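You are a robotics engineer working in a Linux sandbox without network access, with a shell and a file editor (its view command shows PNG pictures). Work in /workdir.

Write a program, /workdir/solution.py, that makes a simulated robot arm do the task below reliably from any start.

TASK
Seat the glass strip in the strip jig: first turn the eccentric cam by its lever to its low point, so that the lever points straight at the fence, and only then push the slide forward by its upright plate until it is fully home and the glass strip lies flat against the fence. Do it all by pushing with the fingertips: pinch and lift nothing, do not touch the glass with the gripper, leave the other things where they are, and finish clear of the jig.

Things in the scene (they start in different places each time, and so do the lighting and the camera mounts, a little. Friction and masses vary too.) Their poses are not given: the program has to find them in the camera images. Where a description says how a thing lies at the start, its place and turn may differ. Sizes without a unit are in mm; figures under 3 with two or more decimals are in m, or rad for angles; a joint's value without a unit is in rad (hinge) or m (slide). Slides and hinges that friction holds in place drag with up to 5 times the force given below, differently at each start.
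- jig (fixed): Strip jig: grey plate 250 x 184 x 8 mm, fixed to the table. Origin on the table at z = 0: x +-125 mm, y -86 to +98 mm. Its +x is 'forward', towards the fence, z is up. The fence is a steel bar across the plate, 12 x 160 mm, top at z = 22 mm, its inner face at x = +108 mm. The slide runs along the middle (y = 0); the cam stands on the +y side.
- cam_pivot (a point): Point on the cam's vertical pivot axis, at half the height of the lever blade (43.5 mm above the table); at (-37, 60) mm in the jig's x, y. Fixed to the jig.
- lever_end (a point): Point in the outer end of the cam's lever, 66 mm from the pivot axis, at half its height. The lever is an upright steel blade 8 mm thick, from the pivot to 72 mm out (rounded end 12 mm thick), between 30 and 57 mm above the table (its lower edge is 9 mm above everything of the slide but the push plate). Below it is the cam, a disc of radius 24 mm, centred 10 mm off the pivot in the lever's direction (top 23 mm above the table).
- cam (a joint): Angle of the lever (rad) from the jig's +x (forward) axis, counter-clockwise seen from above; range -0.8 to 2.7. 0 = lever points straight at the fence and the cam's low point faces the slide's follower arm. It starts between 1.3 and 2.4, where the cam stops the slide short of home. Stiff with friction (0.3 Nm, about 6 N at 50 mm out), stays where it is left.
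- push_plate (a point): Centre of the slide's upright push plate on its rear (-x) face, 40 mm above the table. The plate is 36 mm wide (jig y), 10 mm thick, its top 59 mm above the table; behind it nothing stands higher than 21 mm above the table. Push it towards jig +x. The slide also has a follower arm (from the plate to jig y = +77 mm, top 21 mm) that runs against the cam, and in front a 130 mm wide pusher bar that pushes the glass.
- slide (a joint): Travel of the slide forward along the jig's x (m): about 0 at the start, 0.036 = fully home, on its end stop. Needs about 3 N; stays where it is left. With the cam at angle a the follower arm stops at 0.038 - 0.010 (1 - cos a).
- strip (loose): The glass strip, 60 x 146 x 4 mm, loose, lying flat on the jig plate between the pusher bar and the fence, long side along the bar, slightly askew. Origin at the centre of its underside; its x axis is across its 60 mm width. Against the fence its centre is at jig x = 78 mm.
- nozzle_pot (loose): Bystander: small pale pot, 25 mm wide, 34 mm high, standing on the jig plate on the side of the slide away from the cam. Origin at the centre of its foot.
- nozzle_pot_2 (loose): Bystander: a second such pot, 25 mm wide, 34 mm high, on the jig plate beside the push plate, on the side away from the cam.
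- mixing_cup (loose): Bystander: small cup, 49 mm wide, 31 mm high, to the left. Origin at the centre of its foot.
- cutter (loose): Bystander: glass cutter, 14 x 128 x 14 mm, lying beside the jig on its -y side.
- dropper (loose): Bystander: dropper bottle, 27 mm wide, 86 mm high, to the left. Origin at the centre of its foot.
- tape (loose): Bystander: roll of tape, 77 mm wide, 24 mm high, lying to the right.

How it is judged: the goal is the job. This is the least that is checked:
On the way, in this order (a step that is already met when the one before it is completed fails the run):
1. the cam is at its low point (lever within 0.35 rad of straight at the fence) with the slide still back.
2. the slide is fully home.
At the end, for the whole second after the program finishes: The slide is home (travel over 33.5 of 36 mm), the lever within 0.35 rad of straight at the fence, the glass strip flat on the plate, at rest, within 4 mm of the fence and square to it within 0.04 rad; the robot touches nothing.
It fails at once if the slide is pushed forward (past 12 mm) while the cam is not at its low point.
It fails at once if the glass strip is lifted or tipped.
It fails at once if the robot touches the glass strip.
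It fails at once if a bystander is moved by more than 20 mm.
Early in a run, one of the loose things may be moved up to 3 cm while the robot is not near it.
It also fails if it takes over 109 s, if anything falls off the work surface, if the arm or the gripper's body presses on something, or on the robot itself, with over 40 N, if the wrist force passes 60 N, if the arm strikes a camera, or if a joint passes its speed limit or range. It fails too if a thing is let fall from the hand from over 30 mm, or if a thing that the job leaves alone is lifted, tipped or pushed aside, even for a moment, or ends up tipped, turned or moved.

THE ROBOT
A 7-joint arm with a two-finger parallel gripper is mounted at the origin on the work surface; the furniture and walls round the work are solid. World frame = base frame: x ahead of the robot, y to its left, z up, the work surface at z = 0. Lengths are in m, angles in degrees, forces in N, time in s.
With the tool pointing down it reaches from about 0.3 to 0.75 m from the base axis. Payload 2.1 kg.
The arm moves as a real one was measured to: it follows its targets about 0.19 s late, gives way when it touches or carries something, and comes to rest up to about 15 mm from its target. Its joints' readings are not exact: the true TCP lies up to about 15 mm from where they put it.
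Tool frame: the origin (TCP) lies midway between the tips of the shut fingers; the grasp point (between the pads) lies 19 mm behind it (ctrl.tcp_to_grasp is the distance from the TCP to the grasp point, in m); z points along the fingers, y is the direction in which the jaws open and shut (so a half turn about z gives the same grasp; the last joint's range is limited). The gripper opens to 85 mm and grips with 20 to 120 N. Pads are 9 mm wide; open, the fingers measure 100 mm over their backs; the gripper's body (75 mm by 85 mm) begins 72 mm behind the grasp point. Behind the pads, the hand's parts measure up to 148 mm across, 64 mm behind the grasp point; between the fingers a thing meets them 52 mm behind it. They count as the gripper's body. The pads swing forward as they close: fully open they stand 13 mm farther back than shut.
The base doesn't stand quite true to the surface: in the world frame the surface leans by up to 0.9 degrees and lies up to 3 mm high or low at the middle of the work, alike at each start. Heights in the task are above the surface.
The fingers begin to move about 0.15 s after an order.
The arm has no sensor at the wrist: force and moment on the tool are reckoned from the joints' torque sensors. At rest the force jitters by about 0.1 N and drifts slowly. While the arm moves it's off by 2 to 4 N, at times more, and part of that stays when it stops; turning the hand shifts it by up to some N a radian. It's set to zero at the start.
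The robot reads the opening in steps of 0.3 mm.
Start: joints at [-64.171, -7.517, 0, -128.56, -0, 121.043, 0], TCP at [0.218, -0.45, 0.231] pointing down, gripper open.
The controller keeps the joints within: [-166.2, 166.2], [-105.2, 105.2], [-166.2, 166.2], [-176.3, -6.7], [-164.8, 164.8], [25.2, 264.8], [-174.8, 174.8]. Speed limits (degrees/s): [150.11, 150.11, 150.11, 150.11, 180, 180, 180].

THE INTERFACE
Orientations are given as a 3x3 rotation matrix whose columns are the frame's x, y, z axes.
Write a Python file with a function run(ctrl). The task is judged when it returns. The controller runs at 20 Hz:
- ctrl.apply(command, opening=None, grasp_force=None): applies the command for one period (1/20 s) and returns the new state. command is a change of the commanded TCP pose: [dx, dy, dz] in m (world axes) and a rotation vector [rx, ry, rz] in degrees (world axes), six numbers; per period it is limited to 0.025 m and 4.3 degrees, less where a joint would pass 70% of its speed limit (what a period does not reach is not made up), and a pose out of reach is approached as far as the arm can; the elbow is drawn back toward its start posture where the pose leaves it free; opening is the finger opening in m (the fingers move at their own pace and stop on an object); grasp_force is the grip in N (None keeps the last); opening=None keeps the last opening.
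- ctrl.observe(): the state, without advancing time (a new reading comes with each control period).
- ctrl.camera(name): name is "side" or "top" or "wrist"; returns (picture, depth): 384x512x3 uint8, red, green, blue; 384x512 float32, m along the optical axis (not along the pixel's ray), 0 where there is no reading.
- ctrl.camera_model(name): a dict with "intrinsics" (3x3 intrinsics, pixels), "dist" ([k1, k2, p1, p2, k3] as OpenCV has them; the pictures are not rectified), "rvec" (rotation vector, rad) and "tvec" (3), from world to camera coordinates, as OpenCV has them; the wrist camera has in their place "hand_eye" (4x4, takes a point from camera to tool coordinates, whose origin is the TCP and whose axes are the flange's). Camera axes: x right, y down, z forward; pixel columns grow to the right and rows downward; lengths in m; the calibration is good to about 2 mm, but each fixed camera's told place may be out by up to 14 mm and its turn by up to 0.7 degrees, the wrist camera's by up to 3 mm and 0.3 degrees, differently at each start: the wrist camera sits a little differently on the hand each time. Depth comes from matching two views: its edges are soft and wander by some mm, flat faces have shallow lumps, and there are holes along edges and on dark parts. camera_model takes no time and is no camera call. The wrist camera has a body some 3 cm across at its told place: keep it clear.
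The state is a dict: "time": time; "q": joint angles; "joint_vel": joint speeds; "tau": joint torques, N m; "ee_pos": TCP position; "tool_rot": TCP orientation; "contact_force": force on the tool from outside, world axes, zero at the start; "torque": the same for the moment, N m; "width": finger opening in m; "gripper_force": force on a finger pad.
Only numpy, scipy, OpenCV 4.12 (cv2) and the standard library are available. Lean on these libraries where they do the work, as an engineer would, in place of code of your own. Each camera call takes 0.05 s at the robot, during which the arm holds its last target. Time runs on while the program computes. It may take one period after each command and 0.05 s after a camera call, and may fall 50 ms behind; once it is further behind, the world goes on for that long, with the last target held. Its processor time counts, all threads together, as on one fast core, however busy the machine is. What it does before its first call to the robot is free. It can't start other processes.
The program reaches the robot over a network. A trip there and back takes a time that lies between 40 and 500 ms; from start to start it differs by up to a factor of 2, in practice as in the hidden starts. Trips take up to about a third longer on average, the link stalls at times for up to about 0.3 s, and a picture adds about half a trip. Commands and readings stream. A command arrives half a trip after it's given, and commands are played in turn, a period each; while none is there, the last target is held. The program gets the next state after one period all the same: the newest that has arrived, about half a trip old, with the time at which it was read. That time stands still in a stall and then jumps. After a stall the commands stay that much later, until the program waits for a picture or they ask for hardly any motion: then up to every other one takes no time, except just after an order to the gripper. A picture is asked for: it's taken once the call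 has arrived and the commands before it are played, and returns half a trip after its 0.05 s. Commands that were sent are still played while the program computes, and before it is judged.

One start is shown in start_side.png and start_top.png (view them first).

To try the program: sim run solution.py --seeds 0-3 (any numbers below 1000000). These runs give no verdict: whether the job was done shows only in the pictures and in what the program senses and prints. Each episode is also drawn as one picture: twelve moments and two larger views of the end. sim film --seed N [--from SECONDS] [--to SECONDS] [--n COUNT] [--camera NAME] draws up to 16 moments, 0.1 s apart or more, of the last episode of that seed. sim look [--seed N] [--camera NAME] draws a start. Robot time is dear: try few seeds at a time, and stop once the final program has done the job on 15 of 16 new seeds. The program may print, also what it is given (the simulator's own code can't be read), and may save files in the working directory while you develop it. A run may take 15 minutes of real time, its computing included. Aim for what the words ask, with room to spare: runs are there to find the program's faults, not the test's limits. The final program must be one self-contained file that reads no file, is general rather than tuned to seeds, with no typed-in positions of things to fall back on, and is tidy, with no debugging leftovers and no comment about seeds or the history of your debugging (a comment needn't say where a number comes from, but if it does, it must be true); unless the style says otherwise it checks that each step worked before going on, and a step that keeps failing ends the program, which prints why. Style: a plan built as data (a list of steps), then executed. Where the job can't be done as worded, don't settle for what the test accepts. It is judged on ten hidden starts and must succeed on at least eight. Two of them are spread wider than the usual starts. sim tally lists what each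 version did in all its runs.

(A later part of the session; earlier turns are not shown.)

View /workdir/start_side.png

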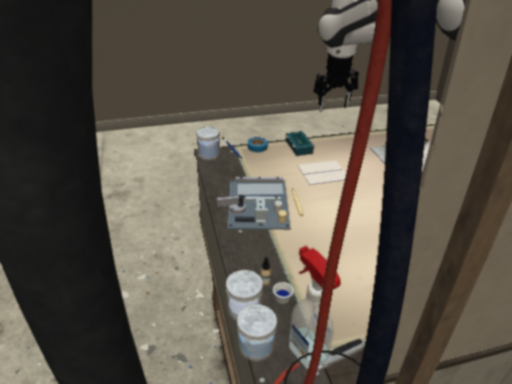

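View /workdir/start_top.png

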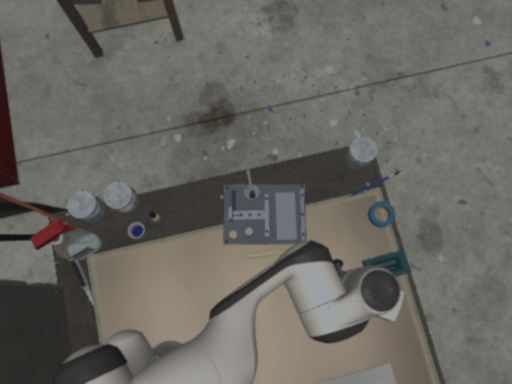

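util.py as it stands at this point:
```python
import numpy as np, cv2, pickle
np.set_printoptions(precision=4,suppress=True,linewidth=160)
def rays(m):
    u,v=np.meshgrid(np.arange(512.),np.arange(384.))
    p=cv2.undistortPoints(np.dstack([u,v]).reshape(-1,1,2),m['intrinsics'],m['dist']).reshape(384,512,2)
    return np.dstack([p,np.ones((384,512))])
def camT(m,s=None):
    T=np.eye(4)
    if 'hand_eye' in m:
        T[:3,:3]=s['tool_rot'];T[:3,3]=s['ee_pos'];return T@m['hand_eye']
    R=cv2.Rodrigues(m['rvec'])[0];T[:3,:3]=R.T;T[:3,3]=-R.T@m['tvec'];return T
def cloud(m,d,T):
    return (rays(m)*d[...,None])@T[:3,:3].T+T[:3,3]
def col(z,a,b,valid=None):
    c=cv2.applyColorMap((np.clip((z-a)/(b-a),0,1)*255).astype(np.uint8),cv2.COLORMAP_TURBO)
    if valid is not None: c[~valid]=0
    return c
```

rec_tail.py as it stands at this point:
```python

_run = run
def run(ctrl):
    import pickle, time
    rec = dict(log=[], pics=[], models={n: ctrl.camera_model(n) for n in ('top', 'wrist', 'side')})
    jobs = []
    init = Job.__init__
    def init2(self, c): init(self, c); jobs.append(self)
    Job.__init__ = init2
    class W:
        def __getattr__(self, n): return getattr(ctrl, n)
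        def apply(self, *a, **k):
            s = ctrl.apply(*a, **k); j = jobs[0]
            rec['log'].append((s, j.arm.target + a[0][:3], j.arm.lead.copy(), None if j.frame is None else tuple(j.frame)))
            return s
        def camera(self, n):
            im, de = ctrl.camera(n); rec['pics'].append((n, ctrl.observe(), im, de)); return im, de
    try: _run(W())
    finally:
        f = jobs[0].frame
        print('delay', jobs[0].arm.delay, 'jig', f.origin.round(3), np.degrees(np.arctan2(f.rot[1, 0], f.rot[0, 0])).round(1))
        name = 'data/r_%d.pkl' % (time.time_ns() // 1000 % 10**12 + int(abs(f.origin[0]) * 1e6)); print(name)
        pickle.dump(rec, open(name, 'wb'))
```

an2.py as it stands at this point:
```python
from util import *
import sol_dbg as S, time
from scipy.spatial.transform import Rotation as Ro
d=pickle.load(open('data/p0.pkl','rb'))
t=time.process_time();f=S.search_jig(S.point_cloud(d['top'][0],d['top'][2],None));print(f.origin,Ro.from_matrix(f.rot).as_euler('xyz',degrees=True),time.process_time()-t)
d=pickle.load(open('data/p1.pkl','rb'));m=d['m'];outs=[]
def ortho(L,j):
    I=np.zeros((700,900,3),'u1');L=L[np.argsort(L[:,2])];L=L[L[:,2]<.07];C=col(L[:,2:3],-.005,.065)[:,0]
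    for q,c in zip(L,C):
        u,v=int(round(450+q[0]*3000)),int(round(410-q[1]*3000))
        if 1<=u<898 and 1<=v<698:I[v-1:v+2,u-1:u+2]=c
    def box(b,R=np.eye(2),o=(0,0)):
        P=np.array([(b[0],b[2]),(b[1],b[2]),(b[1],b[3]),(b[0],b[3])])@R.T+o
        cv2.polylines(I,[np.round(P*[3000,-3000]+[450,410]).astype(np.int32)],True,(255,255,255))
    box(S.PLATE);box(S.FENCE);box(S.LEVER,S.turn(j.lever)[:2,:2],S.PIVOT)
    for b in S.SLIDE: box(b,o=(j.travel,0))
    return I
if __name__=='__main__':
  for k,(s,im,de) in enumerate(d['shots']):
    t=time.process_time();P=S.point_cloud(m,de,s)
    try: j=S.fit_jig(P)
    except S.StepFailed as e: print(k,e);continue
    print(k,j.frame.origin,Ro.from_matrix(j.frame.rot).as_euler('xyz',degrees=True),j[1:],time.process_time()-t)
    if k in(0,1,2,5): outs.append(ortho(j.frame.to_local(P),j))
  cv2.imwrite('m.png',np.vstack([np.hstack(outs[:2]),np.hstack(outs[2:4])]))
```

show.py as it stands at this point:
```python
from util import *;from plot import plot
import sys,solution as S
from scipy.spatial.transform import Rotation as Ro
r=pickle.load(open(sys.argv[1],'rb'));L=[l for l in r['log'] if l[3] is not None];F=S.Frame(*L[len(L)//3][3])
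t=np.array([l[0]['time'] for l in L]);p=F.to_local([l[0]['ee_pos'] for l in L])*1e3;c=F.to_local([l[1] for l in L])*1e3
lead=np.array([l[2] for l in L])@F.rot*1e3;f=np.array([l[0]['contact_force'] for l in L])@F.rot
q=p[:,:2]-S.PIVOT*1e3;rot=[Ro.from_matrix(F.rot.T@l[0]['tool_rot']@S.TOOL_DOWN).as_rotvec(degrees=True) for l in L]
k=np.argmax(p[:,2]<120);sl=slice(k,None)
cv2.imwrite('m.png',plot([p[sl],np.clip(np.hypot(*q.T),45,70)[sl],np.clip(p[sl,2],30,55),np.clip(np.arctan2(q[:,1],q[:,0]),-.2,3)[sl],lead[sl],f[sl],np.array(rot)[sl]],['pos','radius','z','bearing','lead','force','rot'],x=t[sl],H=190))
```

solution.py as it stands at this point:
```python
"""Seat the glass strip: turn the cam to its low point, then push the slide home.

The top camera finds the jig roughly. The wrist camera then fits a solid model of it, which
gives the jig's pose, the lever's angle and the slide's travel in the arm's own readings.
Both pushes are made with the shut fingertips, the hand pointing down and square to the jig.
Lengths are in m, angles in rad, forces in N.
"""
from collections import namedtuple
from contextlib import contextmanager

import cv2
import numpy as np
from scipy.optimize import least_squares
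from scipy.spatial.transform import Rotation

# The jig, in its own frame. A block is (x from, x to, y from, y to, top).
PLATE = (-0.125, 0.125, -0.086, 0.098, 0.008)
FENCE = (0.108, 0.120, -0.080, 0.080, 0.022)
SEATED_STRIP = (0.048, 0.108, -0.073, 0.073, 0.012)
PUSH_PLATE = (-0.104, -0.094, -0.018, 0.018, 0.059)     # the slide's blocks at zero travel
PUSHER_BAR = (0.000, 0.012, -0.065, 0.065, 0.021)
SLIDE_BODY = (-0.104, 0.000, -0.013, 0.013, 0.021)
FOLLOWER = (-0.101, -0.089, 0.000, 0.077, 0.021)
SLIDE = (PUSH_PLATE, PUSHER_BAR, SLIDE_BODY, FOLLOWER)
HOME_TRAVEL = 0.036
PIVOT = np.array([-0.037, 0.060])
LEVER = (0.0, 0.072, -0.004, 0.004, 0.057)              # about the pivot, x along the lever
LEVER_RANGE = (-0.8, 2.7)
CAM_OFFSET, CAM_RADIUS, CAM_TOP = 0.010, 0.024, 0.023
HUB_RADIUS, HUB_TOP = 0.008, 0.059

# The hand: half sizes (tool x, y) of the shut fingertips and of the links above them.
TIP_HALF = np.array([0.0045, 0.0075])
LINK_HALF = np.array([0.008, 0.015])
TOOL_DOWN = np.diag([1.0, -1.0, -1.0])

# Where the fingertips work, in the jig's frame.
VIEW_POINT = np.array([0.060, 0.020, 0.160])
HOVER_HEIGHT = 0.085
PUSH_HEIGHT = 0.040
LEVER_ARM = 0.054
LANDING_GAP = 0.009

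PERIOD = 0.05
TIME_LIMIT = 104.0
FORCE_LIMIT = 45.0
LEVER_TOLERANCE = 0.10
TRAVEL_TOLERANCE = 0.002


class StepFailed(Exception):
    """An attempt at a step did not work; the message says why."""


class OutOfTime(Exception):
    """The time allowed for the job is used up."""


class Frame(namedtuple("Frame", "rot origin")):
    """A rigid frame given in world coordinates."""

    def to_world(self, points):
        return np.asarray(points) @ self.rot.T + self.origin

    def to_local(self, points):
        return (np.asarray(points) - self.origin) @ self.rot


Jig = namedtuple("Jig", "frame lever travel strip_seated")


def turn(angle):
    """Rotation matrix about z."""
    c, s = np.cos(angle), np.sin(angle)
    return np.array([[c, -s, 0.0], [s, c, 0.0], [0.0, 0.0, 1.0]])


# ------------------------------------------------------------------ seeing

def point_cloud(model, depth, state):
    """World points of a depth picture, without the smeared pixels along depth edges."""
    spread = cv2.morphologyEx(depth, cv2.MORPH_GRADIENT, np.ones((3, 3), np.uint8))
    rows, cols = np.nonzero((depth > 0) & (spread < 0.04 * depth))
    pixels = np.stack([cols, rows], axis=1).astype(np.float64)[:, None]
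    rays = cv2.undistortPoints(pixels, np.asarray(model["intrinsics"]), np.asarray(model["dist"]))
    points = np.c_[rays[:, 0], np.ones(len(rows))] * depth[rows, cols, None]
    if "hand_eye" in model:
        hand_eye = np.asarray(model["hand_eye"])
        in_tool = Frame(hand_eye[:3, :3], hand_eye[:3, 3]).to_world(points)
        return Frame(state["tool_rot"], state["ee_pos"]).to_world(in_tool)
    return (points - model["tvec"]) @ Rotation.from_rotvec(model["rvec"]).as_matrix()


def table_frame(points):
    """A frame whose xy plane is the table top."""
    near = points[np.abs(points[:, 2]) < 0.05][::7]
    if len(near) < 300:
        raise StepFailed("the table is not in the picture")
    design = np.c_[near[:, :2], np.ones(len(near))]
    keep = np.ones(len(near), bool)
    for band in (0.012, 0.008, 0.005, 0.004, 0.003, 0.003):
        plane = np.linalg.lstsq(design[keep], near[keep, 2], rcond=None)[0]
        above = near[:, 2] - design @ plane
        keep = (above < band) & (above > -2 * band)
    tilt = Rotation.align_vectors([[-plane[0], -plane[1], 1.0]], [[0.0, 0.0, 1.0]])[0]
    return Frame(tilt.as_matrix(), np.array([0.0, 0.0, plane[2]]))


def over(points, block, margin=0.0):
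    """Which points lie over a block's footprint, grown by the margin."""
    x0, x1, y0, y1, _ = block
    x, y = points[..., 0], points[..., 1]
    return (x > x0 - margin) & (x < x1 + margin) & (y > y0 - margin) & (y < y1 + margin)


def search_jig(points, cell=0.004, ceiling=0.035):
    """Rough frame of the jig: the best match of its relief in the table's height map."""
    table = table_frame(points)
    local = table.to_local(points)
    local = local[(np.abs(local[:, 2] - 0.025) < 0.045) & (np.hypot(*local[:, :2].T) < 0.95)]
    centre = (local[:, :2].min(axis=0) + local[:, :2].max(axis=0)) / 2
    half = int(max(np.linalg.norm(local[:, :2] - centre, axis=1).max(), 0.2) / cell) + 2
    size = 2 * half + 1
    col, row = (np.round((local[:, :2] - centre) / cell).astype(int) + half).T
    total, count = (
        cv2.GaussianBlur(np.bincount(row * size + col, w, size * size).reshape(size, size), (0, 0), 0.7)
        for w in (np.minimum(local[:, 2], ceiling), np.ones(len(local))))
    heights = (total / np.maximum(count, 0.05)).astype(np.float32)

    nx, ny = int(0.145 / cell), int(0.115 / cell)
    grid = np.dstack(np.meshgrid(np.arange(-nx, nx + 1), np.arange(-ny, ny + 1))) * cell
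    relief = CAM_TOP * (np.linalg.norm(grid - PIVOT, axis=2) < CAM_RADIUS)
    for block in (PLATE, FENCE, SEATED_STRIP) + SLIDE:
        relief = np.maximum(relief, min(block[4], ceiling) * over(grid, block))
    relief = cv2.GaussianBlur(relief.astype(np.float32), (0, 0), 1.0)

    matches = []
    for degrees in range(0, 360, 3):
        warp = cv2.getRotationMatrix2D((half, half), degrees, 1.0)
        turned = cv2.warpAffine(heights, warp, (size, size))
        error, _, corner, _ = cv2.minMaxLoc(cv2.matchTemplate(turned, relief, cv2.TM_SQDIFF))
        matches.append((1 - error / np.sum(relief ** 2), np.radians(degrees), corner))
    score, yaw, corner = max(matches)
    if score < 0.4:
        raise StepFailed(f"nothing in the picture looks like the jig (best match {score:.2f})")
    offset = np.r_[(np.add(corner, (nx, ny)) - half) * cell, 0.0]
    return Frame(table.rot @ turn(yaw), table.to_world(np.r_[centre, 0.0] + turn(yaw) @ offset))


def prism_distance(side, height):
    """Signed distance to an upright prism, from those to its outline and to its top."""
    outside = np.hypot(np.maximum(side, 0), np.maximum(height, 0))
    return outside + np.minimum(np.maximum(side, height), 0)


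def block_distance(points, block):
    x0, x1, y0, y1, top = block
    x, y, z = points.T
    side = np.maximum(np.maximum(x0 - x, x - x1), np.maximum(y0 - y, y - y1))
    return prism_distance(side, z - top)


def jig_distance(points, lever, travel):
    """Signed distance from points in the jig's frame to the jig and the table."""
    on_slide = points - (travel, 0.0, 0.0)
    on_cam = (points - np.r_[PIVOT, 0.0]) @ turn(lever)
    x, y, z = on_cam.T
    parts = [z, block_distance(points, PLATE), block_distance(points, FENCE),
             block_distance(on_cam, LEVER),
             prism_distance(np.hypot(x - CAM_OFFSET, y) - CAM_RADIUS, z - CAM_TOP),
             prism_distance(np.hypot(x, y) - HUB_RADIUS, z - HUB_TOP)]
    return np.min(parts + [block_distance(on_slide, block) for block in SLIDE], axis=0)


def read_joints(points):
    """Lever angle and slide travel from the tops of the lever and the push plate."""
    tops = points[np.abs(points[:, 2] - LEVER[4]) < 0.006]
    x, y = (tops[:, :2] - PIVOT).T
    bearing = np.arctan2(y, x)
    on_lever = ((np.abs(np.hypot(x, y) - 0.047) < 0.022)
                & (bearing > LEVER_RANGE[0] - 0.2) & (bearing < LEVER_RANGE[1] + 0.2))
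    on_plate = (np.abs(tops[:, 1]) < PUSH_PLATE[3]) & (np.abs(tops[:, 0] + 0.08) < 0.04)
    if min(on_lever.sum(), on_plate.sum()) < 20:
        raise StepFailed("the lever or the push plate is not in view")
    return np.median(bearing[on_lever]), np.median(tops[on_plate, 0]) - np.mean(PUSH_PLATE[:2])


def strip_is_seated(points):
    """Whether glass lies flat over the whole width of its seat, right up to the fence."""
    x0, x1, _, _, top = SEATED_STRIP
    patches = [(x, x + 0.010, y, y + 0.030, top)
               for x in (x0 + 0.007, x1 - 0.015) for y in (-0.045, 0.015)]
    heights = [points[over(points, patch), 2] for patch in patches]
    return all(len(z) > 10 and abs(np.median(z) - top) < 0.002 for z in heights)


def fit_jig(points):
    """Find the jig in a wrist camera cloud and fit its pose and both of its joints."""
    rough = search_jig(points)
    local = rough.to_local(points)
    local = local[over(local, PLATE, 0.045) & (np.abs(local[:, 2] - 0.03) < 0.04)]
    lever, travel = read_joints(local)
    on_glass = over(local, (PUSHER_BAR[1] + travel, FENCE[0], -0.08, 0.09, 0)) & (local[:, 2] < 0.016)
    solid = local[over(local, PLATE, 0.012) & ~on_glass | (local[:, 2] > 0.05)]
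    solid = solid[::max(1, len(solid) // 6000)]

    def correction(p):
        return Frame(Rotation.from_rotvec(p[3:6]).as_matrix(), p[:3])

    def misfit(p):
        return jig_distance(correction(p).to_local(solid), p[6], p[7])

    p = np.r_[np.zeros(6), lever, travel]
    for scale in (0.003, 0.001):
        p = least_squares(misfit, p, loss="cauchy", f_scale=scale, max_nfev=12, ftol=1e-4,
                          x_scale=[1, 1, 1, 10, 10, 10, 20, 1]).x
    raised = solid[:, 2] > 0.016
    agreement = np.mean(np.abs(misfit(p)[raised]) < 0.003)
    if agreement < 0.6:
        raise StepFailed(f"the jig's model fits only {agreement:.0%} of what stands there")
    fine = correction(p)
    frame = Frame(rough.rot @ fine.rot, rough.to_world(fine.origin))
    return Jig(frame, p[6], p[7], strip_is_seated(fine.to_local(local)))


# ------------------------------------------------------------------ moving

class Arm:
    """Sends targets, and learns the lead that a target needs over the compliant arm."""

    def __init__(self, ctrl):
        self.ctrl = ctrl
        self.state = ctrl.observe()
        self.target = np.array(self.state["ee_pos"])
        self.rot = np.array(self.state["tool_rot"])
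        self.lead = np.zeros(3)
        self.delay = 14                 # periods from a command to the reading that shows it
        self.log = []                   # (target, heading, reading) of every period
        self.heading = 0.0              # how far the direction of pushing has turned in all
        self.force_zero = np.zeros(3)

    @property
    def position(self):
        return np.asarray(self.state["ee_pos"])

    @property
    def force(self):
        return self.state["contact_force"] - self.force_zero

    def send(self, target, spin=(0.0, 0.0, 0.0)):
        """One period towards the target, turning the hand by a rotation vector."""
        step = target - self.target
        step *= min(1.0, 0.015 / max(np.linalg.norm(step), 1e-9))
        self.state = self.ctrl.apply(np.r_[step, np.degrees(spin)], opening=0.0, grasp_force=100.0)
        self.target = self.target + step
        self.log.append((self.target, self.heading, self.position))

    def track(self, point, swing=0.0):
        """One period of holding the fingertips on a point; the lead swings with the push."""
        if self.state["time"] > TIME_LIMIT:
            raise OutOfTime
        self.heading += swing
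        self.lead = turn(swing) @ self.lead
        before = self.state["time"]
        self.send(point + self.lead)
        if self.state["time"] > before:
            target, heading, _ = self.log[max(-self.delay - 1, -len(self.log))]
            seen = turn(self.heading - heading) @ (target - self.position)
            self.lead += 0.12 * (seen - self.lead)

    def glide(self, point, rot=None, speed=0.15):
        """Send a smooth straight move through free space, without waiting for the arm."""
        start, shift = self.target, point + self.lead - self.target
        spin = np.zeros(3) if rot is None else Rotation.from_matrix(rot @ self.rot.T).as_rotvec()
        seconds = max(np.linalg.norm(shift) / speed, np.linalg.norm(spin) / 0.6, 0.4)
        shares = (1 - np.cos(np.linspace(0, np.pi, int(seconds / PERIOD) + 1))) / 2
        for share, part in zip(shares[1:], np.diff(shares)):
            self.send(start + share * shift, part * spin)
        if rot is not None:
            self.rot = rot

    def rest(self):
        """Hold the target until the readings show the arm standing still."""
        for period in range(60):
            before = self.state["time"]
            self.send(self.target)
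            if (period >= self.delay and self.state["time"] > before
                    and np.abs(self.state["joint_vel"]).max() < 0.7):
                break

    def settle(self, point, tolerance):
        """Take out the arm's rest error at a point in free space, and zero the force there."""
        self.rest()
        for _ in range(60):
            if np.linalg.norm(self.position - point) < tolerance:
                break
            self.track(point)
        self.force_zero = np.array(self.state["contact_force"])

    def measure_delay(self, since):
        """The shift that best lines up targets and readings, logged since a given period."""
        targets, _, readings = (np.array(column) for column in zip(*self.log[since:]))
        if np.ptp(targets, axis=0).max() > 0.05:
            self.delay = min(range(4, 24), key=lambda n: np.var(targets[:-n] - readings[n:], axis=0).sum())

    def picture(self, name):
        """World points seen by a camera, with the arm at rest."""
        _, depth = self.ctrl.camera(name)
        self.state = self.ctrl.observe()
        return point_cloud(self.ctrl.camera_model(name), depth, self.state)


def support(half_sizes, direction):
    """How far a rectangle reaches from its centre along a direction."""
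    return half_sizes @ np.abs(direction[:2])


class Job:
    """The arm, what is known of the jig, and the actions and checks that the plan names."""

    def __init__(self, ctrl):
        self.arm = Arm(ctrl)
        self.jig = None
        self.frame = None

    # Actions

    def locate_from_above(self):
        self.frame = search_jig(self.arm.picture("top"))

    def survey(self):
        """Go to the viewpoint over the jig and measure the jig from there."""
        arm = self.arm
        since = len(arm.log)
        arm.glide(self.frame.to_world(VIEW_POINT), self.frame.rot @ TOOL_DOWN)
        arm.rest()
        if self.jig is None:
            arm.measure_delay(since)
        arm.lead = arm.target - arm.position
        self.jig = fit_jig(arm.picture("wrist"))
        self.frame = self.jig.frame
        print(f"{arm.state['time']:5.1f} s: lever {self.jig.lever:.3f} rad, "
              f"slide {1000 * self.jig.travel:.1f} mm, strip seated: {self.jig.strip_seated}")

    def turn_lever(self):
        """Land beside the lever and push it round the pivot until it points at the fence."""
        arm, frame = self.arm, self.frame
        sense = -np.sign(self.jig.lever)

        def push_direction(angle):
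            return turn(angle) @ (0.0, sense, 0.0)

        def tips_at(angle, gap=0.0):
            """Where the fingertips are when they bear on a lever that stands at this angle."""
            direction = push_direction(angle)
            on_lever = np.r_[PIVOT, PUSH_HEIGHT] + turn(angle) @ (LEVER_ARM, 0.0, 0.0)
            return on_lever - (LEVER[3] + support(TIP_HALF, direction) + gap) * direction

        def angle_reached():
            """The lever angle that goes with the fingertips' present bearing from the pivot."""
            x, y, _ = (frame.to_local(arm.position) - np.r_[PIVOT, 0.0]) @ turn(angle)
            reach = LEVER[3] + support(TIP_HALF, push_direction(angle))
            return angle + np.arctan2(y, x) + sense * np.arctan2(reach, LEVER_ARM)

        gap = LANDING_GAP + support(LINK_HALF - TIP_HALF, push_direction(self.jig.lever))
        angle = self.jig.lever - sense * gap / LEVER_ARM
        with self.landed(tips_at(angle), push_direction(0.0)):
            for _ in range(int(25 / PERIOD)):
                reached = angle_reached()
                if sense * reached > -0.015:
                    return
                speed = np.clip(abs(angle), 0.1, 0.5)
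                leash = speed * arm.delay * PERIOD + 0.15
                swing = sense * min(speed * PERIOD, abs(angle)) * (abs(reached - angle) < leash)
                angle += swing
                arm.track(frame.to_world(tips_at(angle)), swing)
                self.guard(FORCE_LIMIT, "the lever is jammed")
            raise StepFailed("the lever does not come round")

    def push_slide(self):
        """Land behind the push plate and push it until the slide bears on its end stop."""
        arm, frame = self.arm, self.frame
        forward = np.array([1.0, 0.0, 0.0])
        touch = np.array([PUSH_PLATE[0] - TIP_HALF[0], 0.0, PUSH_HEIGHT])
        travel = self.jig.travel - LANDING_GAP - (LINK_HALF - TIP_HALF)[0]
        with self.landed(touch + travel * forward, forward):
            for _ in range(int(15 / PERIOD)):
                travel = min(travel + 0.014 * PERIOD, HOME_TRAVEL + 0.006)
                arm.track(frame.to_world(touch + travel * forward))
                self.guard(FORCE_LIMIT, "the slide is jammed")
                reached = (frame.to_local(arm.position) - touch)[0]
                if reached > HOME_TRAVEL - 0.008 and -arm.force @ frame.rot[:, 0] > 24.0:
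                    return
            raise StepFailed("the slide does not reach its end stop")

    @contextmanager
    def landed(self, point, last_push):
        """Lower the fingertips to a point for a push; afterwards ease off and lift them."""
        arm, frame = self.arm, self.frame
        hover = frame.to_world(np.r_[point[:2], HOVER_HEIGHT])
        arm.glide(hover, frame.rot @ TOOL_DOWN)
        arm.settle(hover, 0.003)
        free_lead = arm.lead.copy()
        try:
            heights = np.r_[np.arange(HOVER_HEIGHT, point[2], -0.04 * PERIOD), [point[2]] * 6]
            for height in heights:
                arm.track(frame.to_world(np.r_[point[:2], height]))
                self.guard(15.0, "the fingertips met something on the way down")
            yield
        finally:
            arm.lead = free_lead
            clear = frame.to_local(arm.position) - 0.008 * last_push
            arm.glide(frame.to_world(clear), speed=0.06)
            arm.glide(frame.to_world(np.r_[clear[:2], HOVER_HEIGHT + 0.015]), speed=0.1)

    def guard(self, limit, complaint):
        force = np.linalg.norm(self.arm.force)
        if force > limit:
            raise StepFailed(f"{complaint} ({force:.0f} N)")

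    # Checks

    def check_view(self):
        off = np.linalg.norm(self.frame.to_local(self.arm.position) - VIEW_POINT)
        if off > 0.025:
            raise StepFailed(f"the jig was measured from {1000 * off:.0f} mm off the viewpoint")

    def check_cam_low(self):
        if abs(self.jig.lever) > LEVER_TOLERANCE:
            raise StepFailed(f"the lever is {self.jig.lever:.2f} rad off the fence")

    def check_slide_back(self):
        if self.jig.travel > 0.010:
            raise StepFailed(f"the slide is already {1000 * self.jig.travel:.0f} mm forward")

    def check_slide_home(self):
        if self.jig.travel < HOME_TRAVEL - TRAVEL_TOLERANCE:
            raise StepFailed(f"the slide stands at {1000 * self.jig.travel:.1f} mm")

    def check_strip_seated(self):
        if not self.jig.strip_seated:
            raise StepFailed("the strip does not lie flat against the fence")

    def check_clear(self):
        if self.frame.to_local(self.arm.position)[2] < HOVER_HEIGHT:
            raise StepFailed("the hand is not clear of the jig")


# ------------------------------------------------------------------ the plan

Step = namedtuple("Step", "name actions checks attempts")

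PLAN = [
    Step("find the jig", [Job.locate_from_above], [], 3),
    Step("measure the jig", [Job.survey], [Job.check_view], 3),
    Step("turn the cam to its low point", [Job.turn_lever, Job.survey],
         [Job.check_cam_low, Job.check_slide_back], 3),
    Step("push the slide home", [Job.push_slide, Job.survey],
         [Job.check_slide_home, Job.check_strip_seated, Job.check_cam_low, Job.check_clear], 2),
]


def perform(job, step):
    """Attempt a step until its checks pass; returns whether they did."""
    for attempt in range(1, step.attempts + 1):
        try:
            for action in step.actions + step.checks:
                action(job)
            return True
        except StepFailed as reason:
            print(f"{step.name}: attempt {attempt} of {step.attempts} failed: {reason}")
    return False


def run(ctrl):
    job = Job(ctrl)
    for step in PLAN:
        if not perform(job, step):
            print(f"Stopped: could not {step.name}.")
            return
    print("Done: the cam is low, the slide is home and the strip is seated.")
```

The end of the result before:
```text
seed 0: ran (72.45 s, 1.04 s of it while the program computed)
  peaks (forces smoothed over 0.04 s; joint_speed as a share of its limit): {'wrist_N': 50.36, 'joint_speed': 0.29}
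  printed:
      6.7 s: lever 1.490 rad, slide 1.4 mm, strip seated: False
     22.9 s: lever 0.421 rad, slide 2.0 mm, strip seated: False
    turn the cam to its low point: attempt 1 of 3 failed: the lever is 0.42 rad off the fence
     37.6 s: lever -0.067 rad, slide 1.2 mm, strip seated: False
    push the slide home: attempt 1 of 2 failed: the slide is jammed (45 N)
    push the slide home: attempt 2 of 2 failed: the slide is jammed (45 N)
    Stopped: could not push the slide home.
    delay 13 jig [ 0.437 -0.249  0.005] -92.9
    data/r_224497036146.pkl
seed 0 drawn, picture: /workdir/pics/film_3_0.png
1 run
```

```bash
cd /workdir; python3 show.py data/r_224497036146.pkl
```

View /workdir/m.png

View /workdir/pics/film_3_0.png

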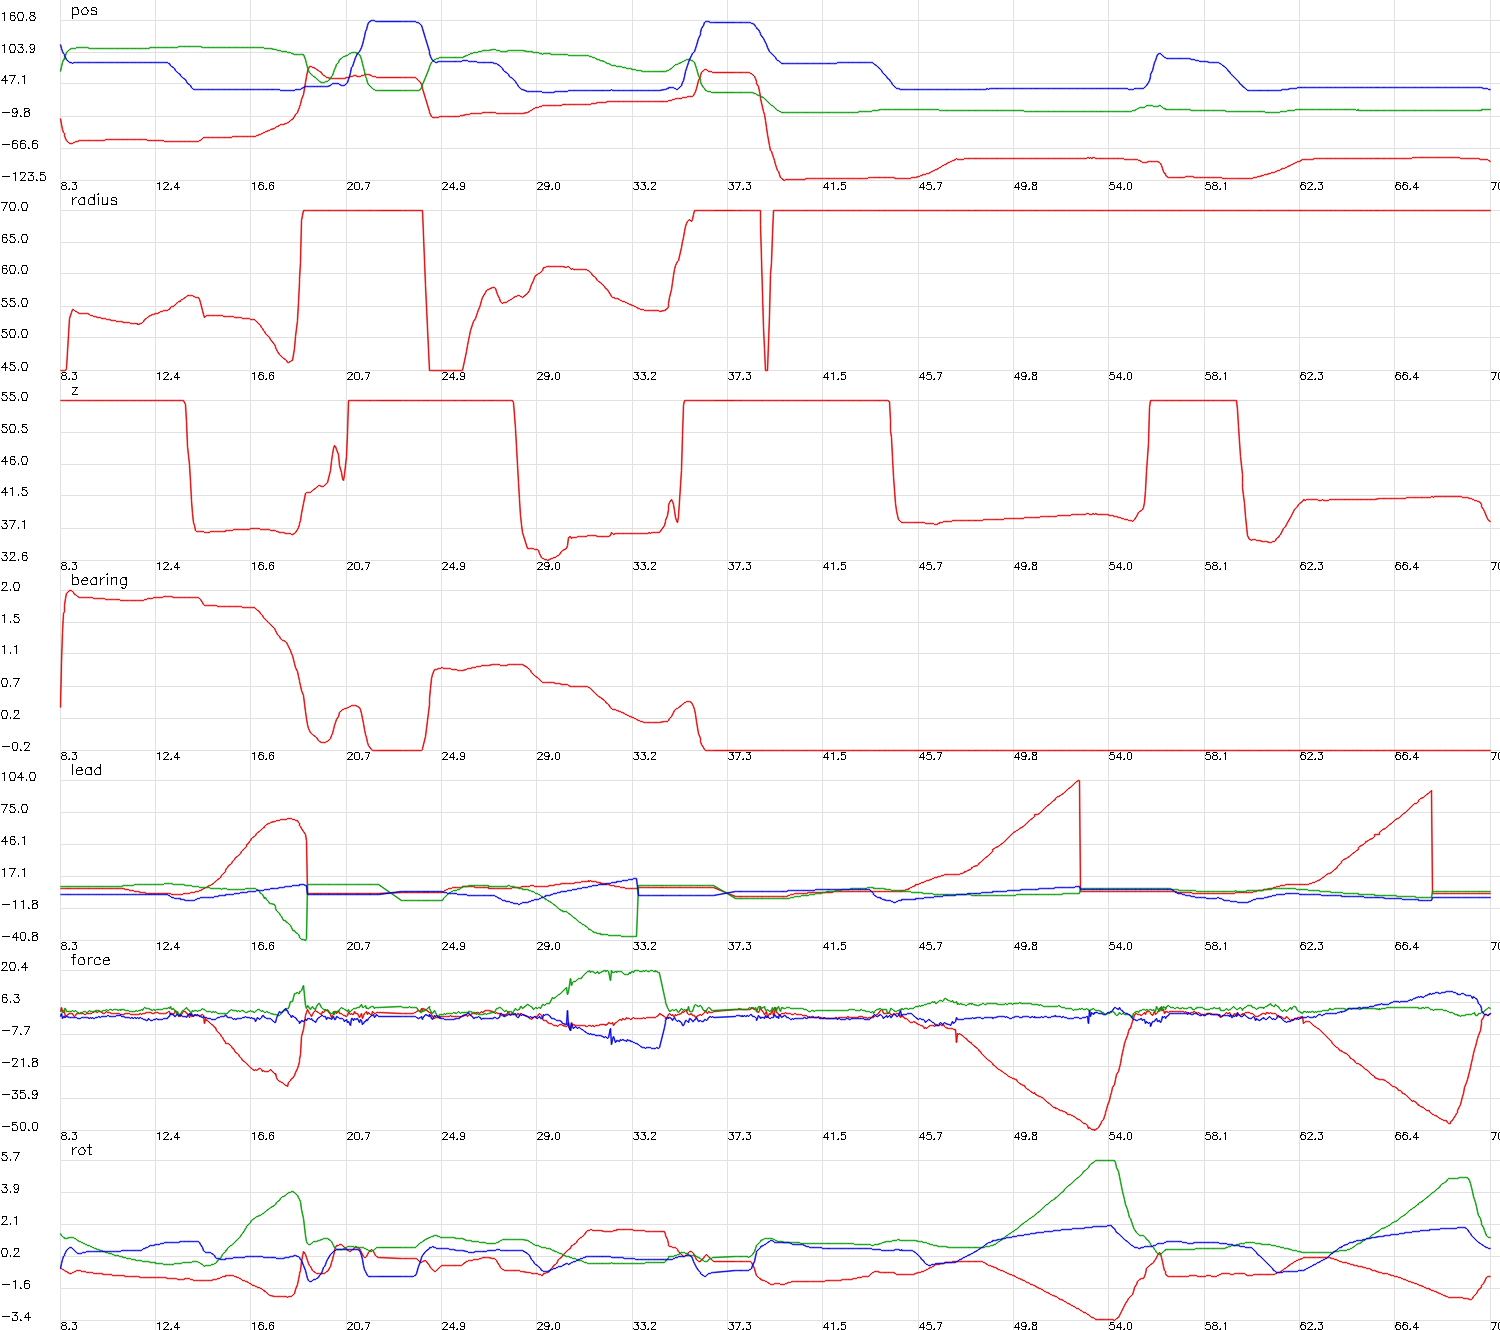

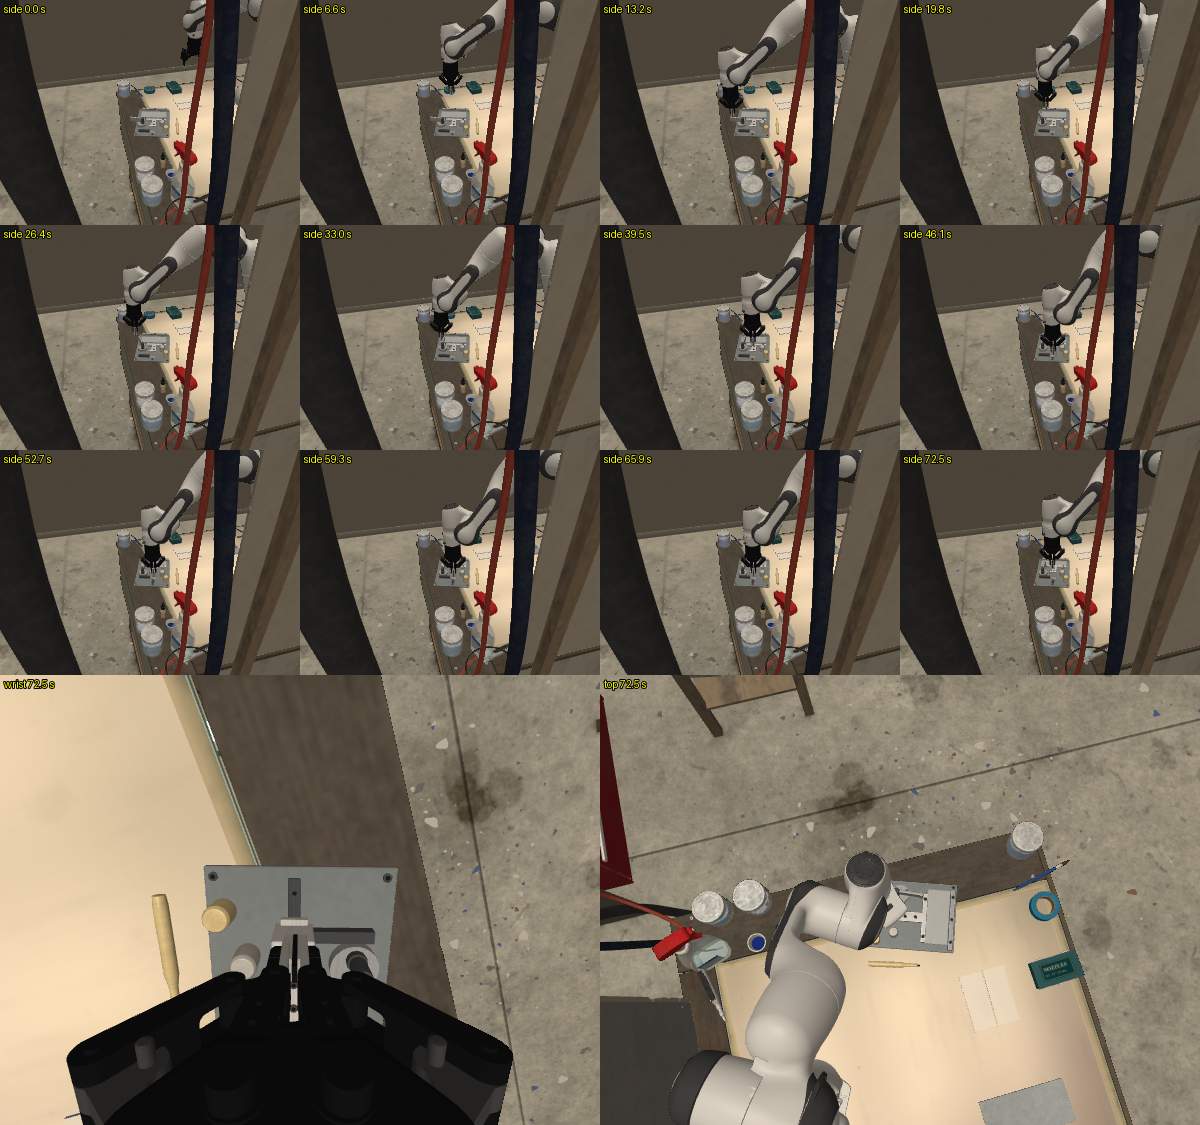

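```bash
cd /workdir; python3 - <<'E'
s=open('solution.py').read()
head=s[:s.index('def fit_jig')]
head=head.replace('''LANDING_GAP = 0.009
''','''LANDING_GAP = 0.010
PUSH_SPEED = 0.014
''').replace("PUSH_HEIGHT = 0.040","PUSH_HEIGHT = 0.041").replace("HOVER_HEIGHT = 0.085","HOVER_HEIGHT = 0.090")
head=head.replace('''def read_joints(points):
    """Lever angle and slide travel from the tops of the lever and the push plate."""
    tops = points''','''def rough_jig(points):
    """Find the jig, and read its joints off the tops of the lever and the push plate."""
    frame = search_jig(points)
    points = frame.to_local(points)
    tops = points''').replace('''    return np.median(bearing[on_lever]), np.median(tops[on_plate, 0]) - np.mean(PUSH_PLATE[:2])
''','''    travel = np.median(tops[on_plate, 0]) - np.mean(PUSH_PLATE[:2])
    return Jig(frame, np.median(bearing[on_lever]), travel, False)
''')
tail='''def fit_jig(points, guess):
    """Refine the jig's pose and joints on a wrist camera cloud; what is hidden stays as guessed."""
    local = guess.frame.to_local(points)
    local = local[over(local, PLATE, 0.045) & (np.abs(local[:, 2] - 0.027) < 0.037)]
    glass_bay = (PUSHER_BAR[1] + guess.travel, FENCE[0], -0.08, 0.09, 0.0)
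    on_glass = over(local, glass_bay) & (local[:, 2] < 0.016)
    solid = local[over(local, PLATE, 0.015) & ~on_glass | (local[:, 2] > 0.05)]
    solid = solid[::max(1, len(solid) // 6000)]
    if len(solid) < 1000:
        raise StepFailed("too little of the jig is in view")

    start = np.r_[np.zeros(6), guess.lever, guess.travel]
    scales = np.array([1, 1, 1, 10, 10, 10, 20, 1])

    def correction(p):
        return Frame(Rotation.from_rotvec(p[3:6]).as_matrix(), p[:3])

    def distances(p):
        return jig_distance(correction(p).to_local(solid), p[6], p[7])

    p = start
    for reach in (0.005, 0.002, 0.001):
        p = least_squares(lambda p: np.r_[distances(p), 0.3 * (p - start) / scales], p,
                          loss="cauchy", f_scale=reach, x_scale=scales, max_nfev=12, ftol=1e-4).x
    fine = correction(p)
    raised = fine.to_local(solid)[:, 2] > 0.016
    agreeing = np.sum(raised & (np.abs(distances(p)) < 0.003))
    if agreeing < max(100, 0.45 * raised.sum()):
        raise StepFailed("the jig's model does not fit the picture")
    frame = Frame(guess.frame.rot @ fine.rot, guess.frame.to_world(fine.origin))
    return Jig(frame, p[6], p[7], strip_is_seated(fine.to_local(local)))


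# ------------------------------------------------------------------ moving

class Arm:
    """Streams targets to the arm, with the fingers shut."""

    def __init__(self, ctrl):
        self.ctrl = ctrl
        self.state = ctrl.observe()
        self.target = np.array(self.state["ee_pos"])
        self.rot = np.array(self.state["tool_rot"])
        self.rest_error = np.zeros(3)   # target less position, in free space
        self.force_zero = np.zeros(3)
        self.delay = 14                 # periods from a command to the reading that shows it
        self.log = []                   # (time, target, position) of every period

    @property
    def time(self):
        return self.state["time"]

    @property
    def position(self):
        return np.asarray(self.state["ee_pos"])

    @property
    def force(self):
        return np.linalg.norm(self.state["contact_force"] - self.force_zero)

    def send(self, target, spin=(0.0, 0.0, 0.0)):
        """One period towards the target, turning the hand by a rotation vector."""
        step = target - self.target
        step *= min(1.0, 0.015 / max(np.linalg.norm(step), 1e-9))
        self.state = self.ctrl.apply(np.r_[step, np.degrees(spin)], opening=0.0, grasp_force=100.0)
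        self.target = self.target + step
        self.log.append((self.time, self.target, self.position))

    def glide(self, point, rot=None, speed=0.15):
        """Send a smooth straight move through free space, without waiting for the arm."""
        start, shift = self.target, point + self.rest_error - self.target
        spin = np.zeros(3) if rot is None else Rotation.from_matrix(rot @ self.rot.T).as_rotvec()
        seconds = max(np.linalg.norm(shift) / speed, np.linalg.norm(spin) / 0.6, 0.4)
        shares = ease(seconds)
        for share, part in zip(shares[1:], np.diff(shares)):
            self.send(start + share * shift, part * spin)
        if rot is not None:
            self.rot = rot

    def rest(self):
        """Hold the target until the readings show the arm standing still."""
        for period in range(60):
            before = self.time
            self.send(self.target)
            if period >= self.delay and self.time > before and np.abs(self.state["joint_vel"]).max() < 0.7:
                break

    def tare(self):
        """At rest in free space: zero the force and update the rest error, which scatters."""
        self.force_zero = np.array(self.state["contact_force"])
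        self.rest_error = (self.rest_error + self.target - self.position) / 2

    def measure_delay(self):
        """Take as the delay the shift that best lines up the targets and positions so far."""
        _, targets, positions = map(np.array, zip(*self.log))
        if np.ptp(targets, axis=0).max() > 0.05:
            self.delay = min(range(6, 24), key=lambda n: np.var(targets[:-n] - positions[n:], axis=0).sum())

    def moved_in(self, seconds):
        """How far the fingertips have come in the last seconds."""
        earlier = next(position for time, _, position in reversed(self.log) if time <= self.time - seconds)
        return np.linalg.norm(self.position - earlier)

    def picture(self, name):
        """World points seen by a camera, with the arm at rest."""
        _, depth = self.ctrl.camera(name)
        self.state = self.ctrl.observe()
        return point_cloud(self.ctrl.camera_model(name), depth, self.state)


def ease(seconds):
    """Shares from 0 to 1, one per period, that start and end gently."""
    return (1 - np.cos(np.linspace(0, np.pi, int(seconds / PERIOD) + 1))) / 2


class Stroke:
    """One push along a level path. As a context, it ends by easing off and lifting the hand.

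    path(s) gives the fingertips' place in the jig's frame, s metres along the way, and the
    heading of the push there. The arm yields over 2 mm per newton, so the target has to lead
    the fingertips. The lead is kept in axes that turn with the heading. Along the push it
    builds up until the part moves; across the push it leaks away, so that friction on the
    fingertips cannot wind it up.
    """

    LEAK = np.array([0.0, 0.5, 0.5])
    SLACK = 0.004

    def __init__(self, arm, frame, path, start):
        self.arm, self.frame, self.path, self.s = arm, frame, path, start
        self.lead = np.zeros(3)
        self.sent = []

    def __enter__(self):
        return self

    def __exit__(self, *_):
        clear = self.frame.to_local(self.arm.position) - 0.008 * turn(self.path(self.s)[1])[:, 0]
        self.arm.glide(self.frame.to_world(clear), speed=0.06)
        self.arm.glide(self.frame.to_world(np.r_[clear[:2], HOVER_HEIGHT]), speed=0.08)

    def shortfall(self, point, heading):
        """From the fingertips to a point: along the heading, to its left, and up."""
        return (point - self.frame.to_local(self.arm.position)) @ turn(heading)

    @property
    def behind(self):
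        """How far the fingertips were last seen behind the present place on the path."""
        return self.shortfall(*self.path(self.s))[0]

    def track(self, point, heading, force_limit):
        arm = self.arm
        if arm.time > TIME_LIMIT:
            raise StepFailed("time is up")
        if arm.force > force_limit:
            raise StepFailed(f"the fingertips are blocked ({arm.force:.0f} N)")
        before = arm.time
        arm.send(self.frame.to_world(point + turn(heading) @ self.lead) + arm.rest_error)
        self.sent.append((point, heading))
        if arm.time > before and len(self.sent) > arm.delay:
            error = self.shortfall(*self.sent[-1 - arm.delay])
            self.lead += 0.5 / arm.delay * (error - self.LEAK * self.lead)

    def land(self):
        """Move over the start of the path and come down on it."""
        point, heading = self.path(self.s)
        heights = HOVER_HEIGHT + (point[2] - HOVER_HEIGHT) * ease(1.6)
        for height in np.r_[[HOVER_HEIGHT] * 6, heights]:
            self.track(np.r_[point[:2], height], heading, LANDING_FORCE_LIMIT)

    def advance(self, end, stop=lambda: False):
        """Push on until the fingertips are at s = end, or stop() holds."""
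        leash = PUSH_SPEED * self.arm.delay * PERIOD + self.SLACK
        deadline = self.arm.time + 12.0 + (end - self.s) / PUSH_SPEED
        while not stop() and (self.s < end or self.behind > 0.001):
            if self.arm.time > deadline:
                raise StepFailed("the push makes no headway")
            if self.behind < leash:
                self.s = min(end, self.s + PUSH_SPEED * PERIOD)
            self.track(*self.path(self.s), PUSH_FORCE_LIMIT)


def reach_of(half_sizes, heading):
    """How far a rectangle that is square to the jig reaches from its centre along a heading."""
    return half_sizes @ np.abs([np.cos(heading), np.sin(heading)])


# ------------------------------------------------------------------ the job

class Job:
    """The arm, what is known of the jig, and the actions and checks that the plan names."""

    def __init__(self, ctrl):
        self.arm = Arm(ctrl)
        self.jig = None

    def look_from_above(self):
        self.jig = Jig(search_jig(self.arm.picture("top")), None, None, False)

    def go_to(self, point):
        """Bring the hand to rest at a point in the jig's frame, square to the jig."""
        self.arm.glide(self.jig.frame.to_world(point), self.jig.frame.rot @ TOOL_DOWN)
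        self.arm.rest()
        self.arm.tare()

    def go_to_viewpoint(self):
        self.go_to(VIEW_POINT)

    def measure_delay(self):
        self.arm.measure_delay()

    def survey(self):
        """Measure the whole jig afresh with the wrist camera."""
        points = self.arm.picture("wrist")
        self.jig = fit_jig(points, rough_jig(points))
        print(f"{self.arm.time:5.1f} s: lever {self.jig.lever:.2f} rad, slide {1000 * self.jig.travel:.1f} mm, "
              f"strip {'seated' if self.jig.strip_seated else 'loose'}")

    def stroke(self, path, start):
        """Hover over the start of a path and fix the jig's place again from close by."""
        self.go_to(np.r_[path(start)[0][:2], HOVER_HEIGHT])
        frame = fit_jig(self.arm.picture("wrist"), self.jig).frame
        self.jig = self.jig._replace(frame=frame)
        return Stroke(self.arm, frame, path, start)

    def turn_lever(self):
        """Push the lever round its pivot, and look at it just short of the end to stop it true."""
        sense = -np.sign(self.jig.lever)

        def path(s):
            """The fingertips on the lever's flank; s is 0 when it points at the fence."""
            angle = sense * s / LEVER_ARM
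            heading = angle + sense * np.pi / 2
            standoff = LEVER[3] + reach_of(TIP_HALF, heading)
            return np.r_[PIVOT, PUSH_HEIGHT] + turn(angle) @ (LEVER_ARM, -sense * standoff, 0.0), heading

        touch = -abs(self.jig.lever) * LEVER_ARM
        gap = LANDING_GAP + reach_of(LINK_HALF - TIP_HALF, path(touch)[1])
        with self.stroke(path, touch - gap) as stroke:
            stroke.land()
            end = max(touch, -0.25 * LEVER_ARM)
            for _ in range(3):
                stroke.advance(end)
                self.arm.rest()
                reached = stroke.s - stroke.behind
                guess = self.jig._replace(lever=sense * reached / LEVER_ARM)
                left = -sense * fit_jig(self.arm.picture("wrist"), guess).lever
                print("   reached", reached / LEVER_ARM, "left", left, self.arm.time)
                if left < 0.04:
                    break
                end = reached + min(left, 0.5) * LEVER_ARM

    def push_slide(self):
        """Push the slide by its plate until it stands still against a rising force."""
        def path(s):
            """The fingertips on the push plate; s is the slide's travel."""
            return np.array([PUSH_PLATE[0] - TIP_HALF[0] + s, 0.0, PUSH_HEIGHT]), 0.0

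        def on_end_stop():
            return (stroke.s - stroke.behind > HOME_TRAVEL - 0.016
                    and self.arm.force > 10.0 and self.arm.moved_in(1.2) < 0.001)

        gap = LANDING_GAP + reach_of(LINK_HALF - TIP_HALF, 0.0)
        with self.stroke(path, self.jig.travel - gap) as stroke:
            stroke.land()
            stroke.advance(HOME_TRAVEL + 0.020, on_end_stop)

    def check_view(self):
        off = np.linalg.norm(self.jig.frame.to_local(self.arm.position) - VIEW_POINT)
        if off > 0.030:
            raise StepFailed(f"the jig was measured from {1000 * off:.0f} mm off the viewpoint")

    def check_cam_low(self):
        if abs(self.jig.lever) > LEVER_TOLERANCE:
            raise StepFailed(f"the lever is {self.jig.lever:.2f} rad off the fence")

    def check_slide_back(self):
        if self.jig.travel > 0.012:
            raise StepFailed(f"the slide is already {1000 * self.jig.travel:.0f} mm forward")

    def check_slide_home(self):
        if self.jig.travel < HOME_TRAVEL - TRAVEL_TOLERANCE:
            raise StepFailed(f"the slide stands at {1000 * self.jig.travel:.1f} mm")

    def check_strip_seated(self):
        if not self.jig.strip_seated:
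            raise StepFailed("the strip does not lie flat against the fence")

    def check_clear(self):
        if self.jig.frame.to_local(self.arm.position)[2] < HOVER_HEIGHT:
            raise StepFailed("the hand is not clear of the jig")


# ------------------------------------------------------------------ the plan

# A step's checks run even if its actions were cut short, so a retry starts from a fresh look.
Step = namedtuple("Step", "name actions checks attempts")

PLAN = [
    Step("find the jig", [], [Job.look_from_above], 3),
    Step("measure the jig", [Job.go_to_viewpoint, Job.measure_delay], [Job.survey, Job.check_view], 3),
    Step("turn the cam to its low point", [Job.turn_lever],
         [Job.go_to_viewpoint, Job.survey, Job.check_cam_low, Job.check_slide_back], 3),
    Step("push the slide home", [Job.check_cam_low, Job.push_slide],
         [Job.go_to_viewpoint, Job.survey, Job.check_slide_home, Job.check_strip_seated], 2),
    Step("finish clear of the jig", [], [Job.check_cam_low, Job.check_clear], 1),
]


def carry_out(job, calls, label):
    """Make the calls in turn; returns whether all went through, and prints why if not."""
    try:
        for call in calls:
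            call(job)
    except StepFailed as reason:
        print(f"{label}: {reason}")
        return False
    return True


def run(ctrl):
    job = Job(ctrl)
    for step in PLAN:
        for attempt in range(1, step.attempts + 1):
            label = f"{step.name}, attempt {attempt}"
            carry_out(job, step.actions, label)
            if carry_out(job, step.checks, label):
                break
            if attempt == step.attempts or job.arm.time > TIME_LIMIT:
                print(f"Stopped at {job.arm.time:.0f} s: could not {step.name}.")
                return
    print("Done: the cam is low, the slide is home and the strip is seated.")
'''
head=head.replace("TIME_LIMIT = 104.0\nFORCE_LIMIT = 45.0\n","TIME_LIMIT = 100.0\nPUSH_FORCE_LIMIT = 45.0\nLANDING_FORCE_LIMIT = 12.0\n").replace("from contextlib import contextmanager\n","")
open('solution.py','w').write(head+tail)
r=open('rec_tail.py').read()
r=r.replace("j.arm.lead.copy(), None if j.frame is None else tuple(j.frame)","(strokes[-1].lead.copy() if strokes else np.zeros(3)), None if j.jig is None else tuple(j.jig.frame)").replace("f = jobs[0].frame","f = jobs[0].jig.frame")
r=r.replace("    class W:","""    strokes = []
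    sinit = Stroke.__init__
    def sinit2(self, *a): sinit(self, *a); strokes.append(self)
    Stroke.__init__ = sinit2
    global fit_jig
    fj = fit_jig
    def fit_jig(points, guess):
        j = fj(points, guess); print('      fit shift mm', (guess.frame.to_local(j.frame.origin) * 1e3).round(1), 'rot', Rotation.from_matrix(guess.frame.rot.T @ j.frame.rot).as_rotvec(degrees=True).round(1), 'lever %.3f travel %.1f' % (j.lever, j.travel * 1e3)); return j
    class W:""")
open('rec_tail.py','w').write(r)
E
sed -i 's/lead=np.array(\[l\[2\] for l in L\])@F.rot\*1e3/lead=np.array([l[2] for l in L])*1e3/' show.py
cat > an3.py <<'E'
from util import *
import solution as S, time
from scipy.spatial.transform import Rotation as Ro
d=pickle.load(open('data/p1.pkl','rb'));m=d['m']
s,im,de=d['shots'][0];P=S.point_cloud(m,de,s);g=S.fit_jig(P,S.rough_jig(P))
rng=np.random.default_rng(0)
for k,(s,im,de) in enumerate(d['shots']):
  P=S.point_cloud(m,de,s)
  for i in range(3):
    t=time.process_time()
    gg=g._replace(frame=S.Frame(g.frame.rot,g.frame.origin+rng.uniform(-.007,.007,3)),lever=g.lever+rng.uniform(-.2,.2))
    try: j=S.fit_jig(P,gg)
    except S.StepFailed as e: print(k,e);continue
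    print(k,j.frame.origin,Ro.from_matrix(j.frame.rot).as_euler('xyz',degrees=True),np.array(j[1:]),round(time.process_time()-t,2))
E
OMP_NUM_THREADS=1 python3 an3.py
```

```text
0 [ 0.4369 -0.2495  0.0048] [ -0.615   -1.69   -93.0555] [1.4638 0.002  0.    ] 0.21
0 [ 0.4367 -0.2494  0.0044] [ -0.5799  -1.4388 -93.21  ] [1.4719 0.0017 0.    ] 0.21
0 [ 0.4369 -0.2495  0.0044] [ -0.6009  -1.4442 -93.129 ] [1.4652 0.0019 0.    ] 0.17
1 [ 0.4375 -0.248   0.0044] [ -0.5232  -1.2639 -92.9622] [1.4686 0.0016 0.    ] 0.16
1 [ 0.4375 -0.2478  0.0044] [ -0.5462  -1.318  -93.0766] [1.4693 0.0014 0.    ] 0.15
1 [ 0.4371 -0.2474  0.0045] [ -0.4262  -1.3137 -93.6301] [1.4784 0.002  0.    ] 0.18
2 [ 0.4391 -0.2471  0.0054] [ -0.2873  -1.2917 -93.177 ] [1.4532 0.0027 0.    ] 0.17
2 [ 0.4392 -0.2472  0.0055] [ -0.2911  -1.3125 -93.0745] [1.4254 0.0024 0.    ] 0.12
2 [ 0.4393 -0.247   0.0055] [ -0.2792  -1.3124 -93.0396] [1.42   0.0026 0.    ] 0.14
3 [ 0.441  -0.2485  0.0064] [ -0.1769  -1.3724 -93.1245] [1.4427 0.0023 0.    ] 0.12
3 [ 0.4411 -0.2486  0.0063] [ -0.1787  -1.2857 -93.0473] [1.4469 0.0022 0.    ] 0.18
3 [ 0.4409 -0.2485  0.0064] [ -0.1846  -1.3721 -93.1102] [1.4503 0.0022 0.    ] 0.18
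4 [ 0.4433 -0.246   0.007 ] [ -0.0834  -1.1552 -93.4452] [ 1.6039 -0.0001  0.    ] 0.26
4 [ 0.4435 -0.2458  0.0068] [ -0.1161  -1.0473 -93.2063] [1.4729 0.0001 0.    ] 0.14
4 [ 0.4434 -0.2457  0.0071] [ -0.1097  -1.2005 -93.2523] [1.4697 0.0002 0.    ] 0.17
5 [ 0.4414 -0.2462  0.006 ] [  0.0631  -1.4338 -93.3922] [1.5533 0.0009 0.    ] 0.17
5 [ 0.4415 -0.2463  0.006 ] [  0.0671  -1.4608 -93.2467] [1.542 0.001 0.   ] 0.18
5 [ 0.4418 -0.2464  0.0057] [ -0.0046  -1.2818 -93.0889] [1.5121 0.001  0.    ] 0.14
6 [ 0.4398 -0.2464  0.0047] [ -0.1888  -1.3933 -93.2066] [1.4546 0.0006 0.    ] 0.13
6 [ 0.4397 -0.2465  0.0047] [ -0.1823  -1.3886 -93.1818] [1.4585 0.0003 0.    ] 0.13
6 [ 0.4399 -0.2466  0.0047] [ -0.2101  -1.3686 -93.1386] [1.4556 0.0008 0.    ] 0.12
```

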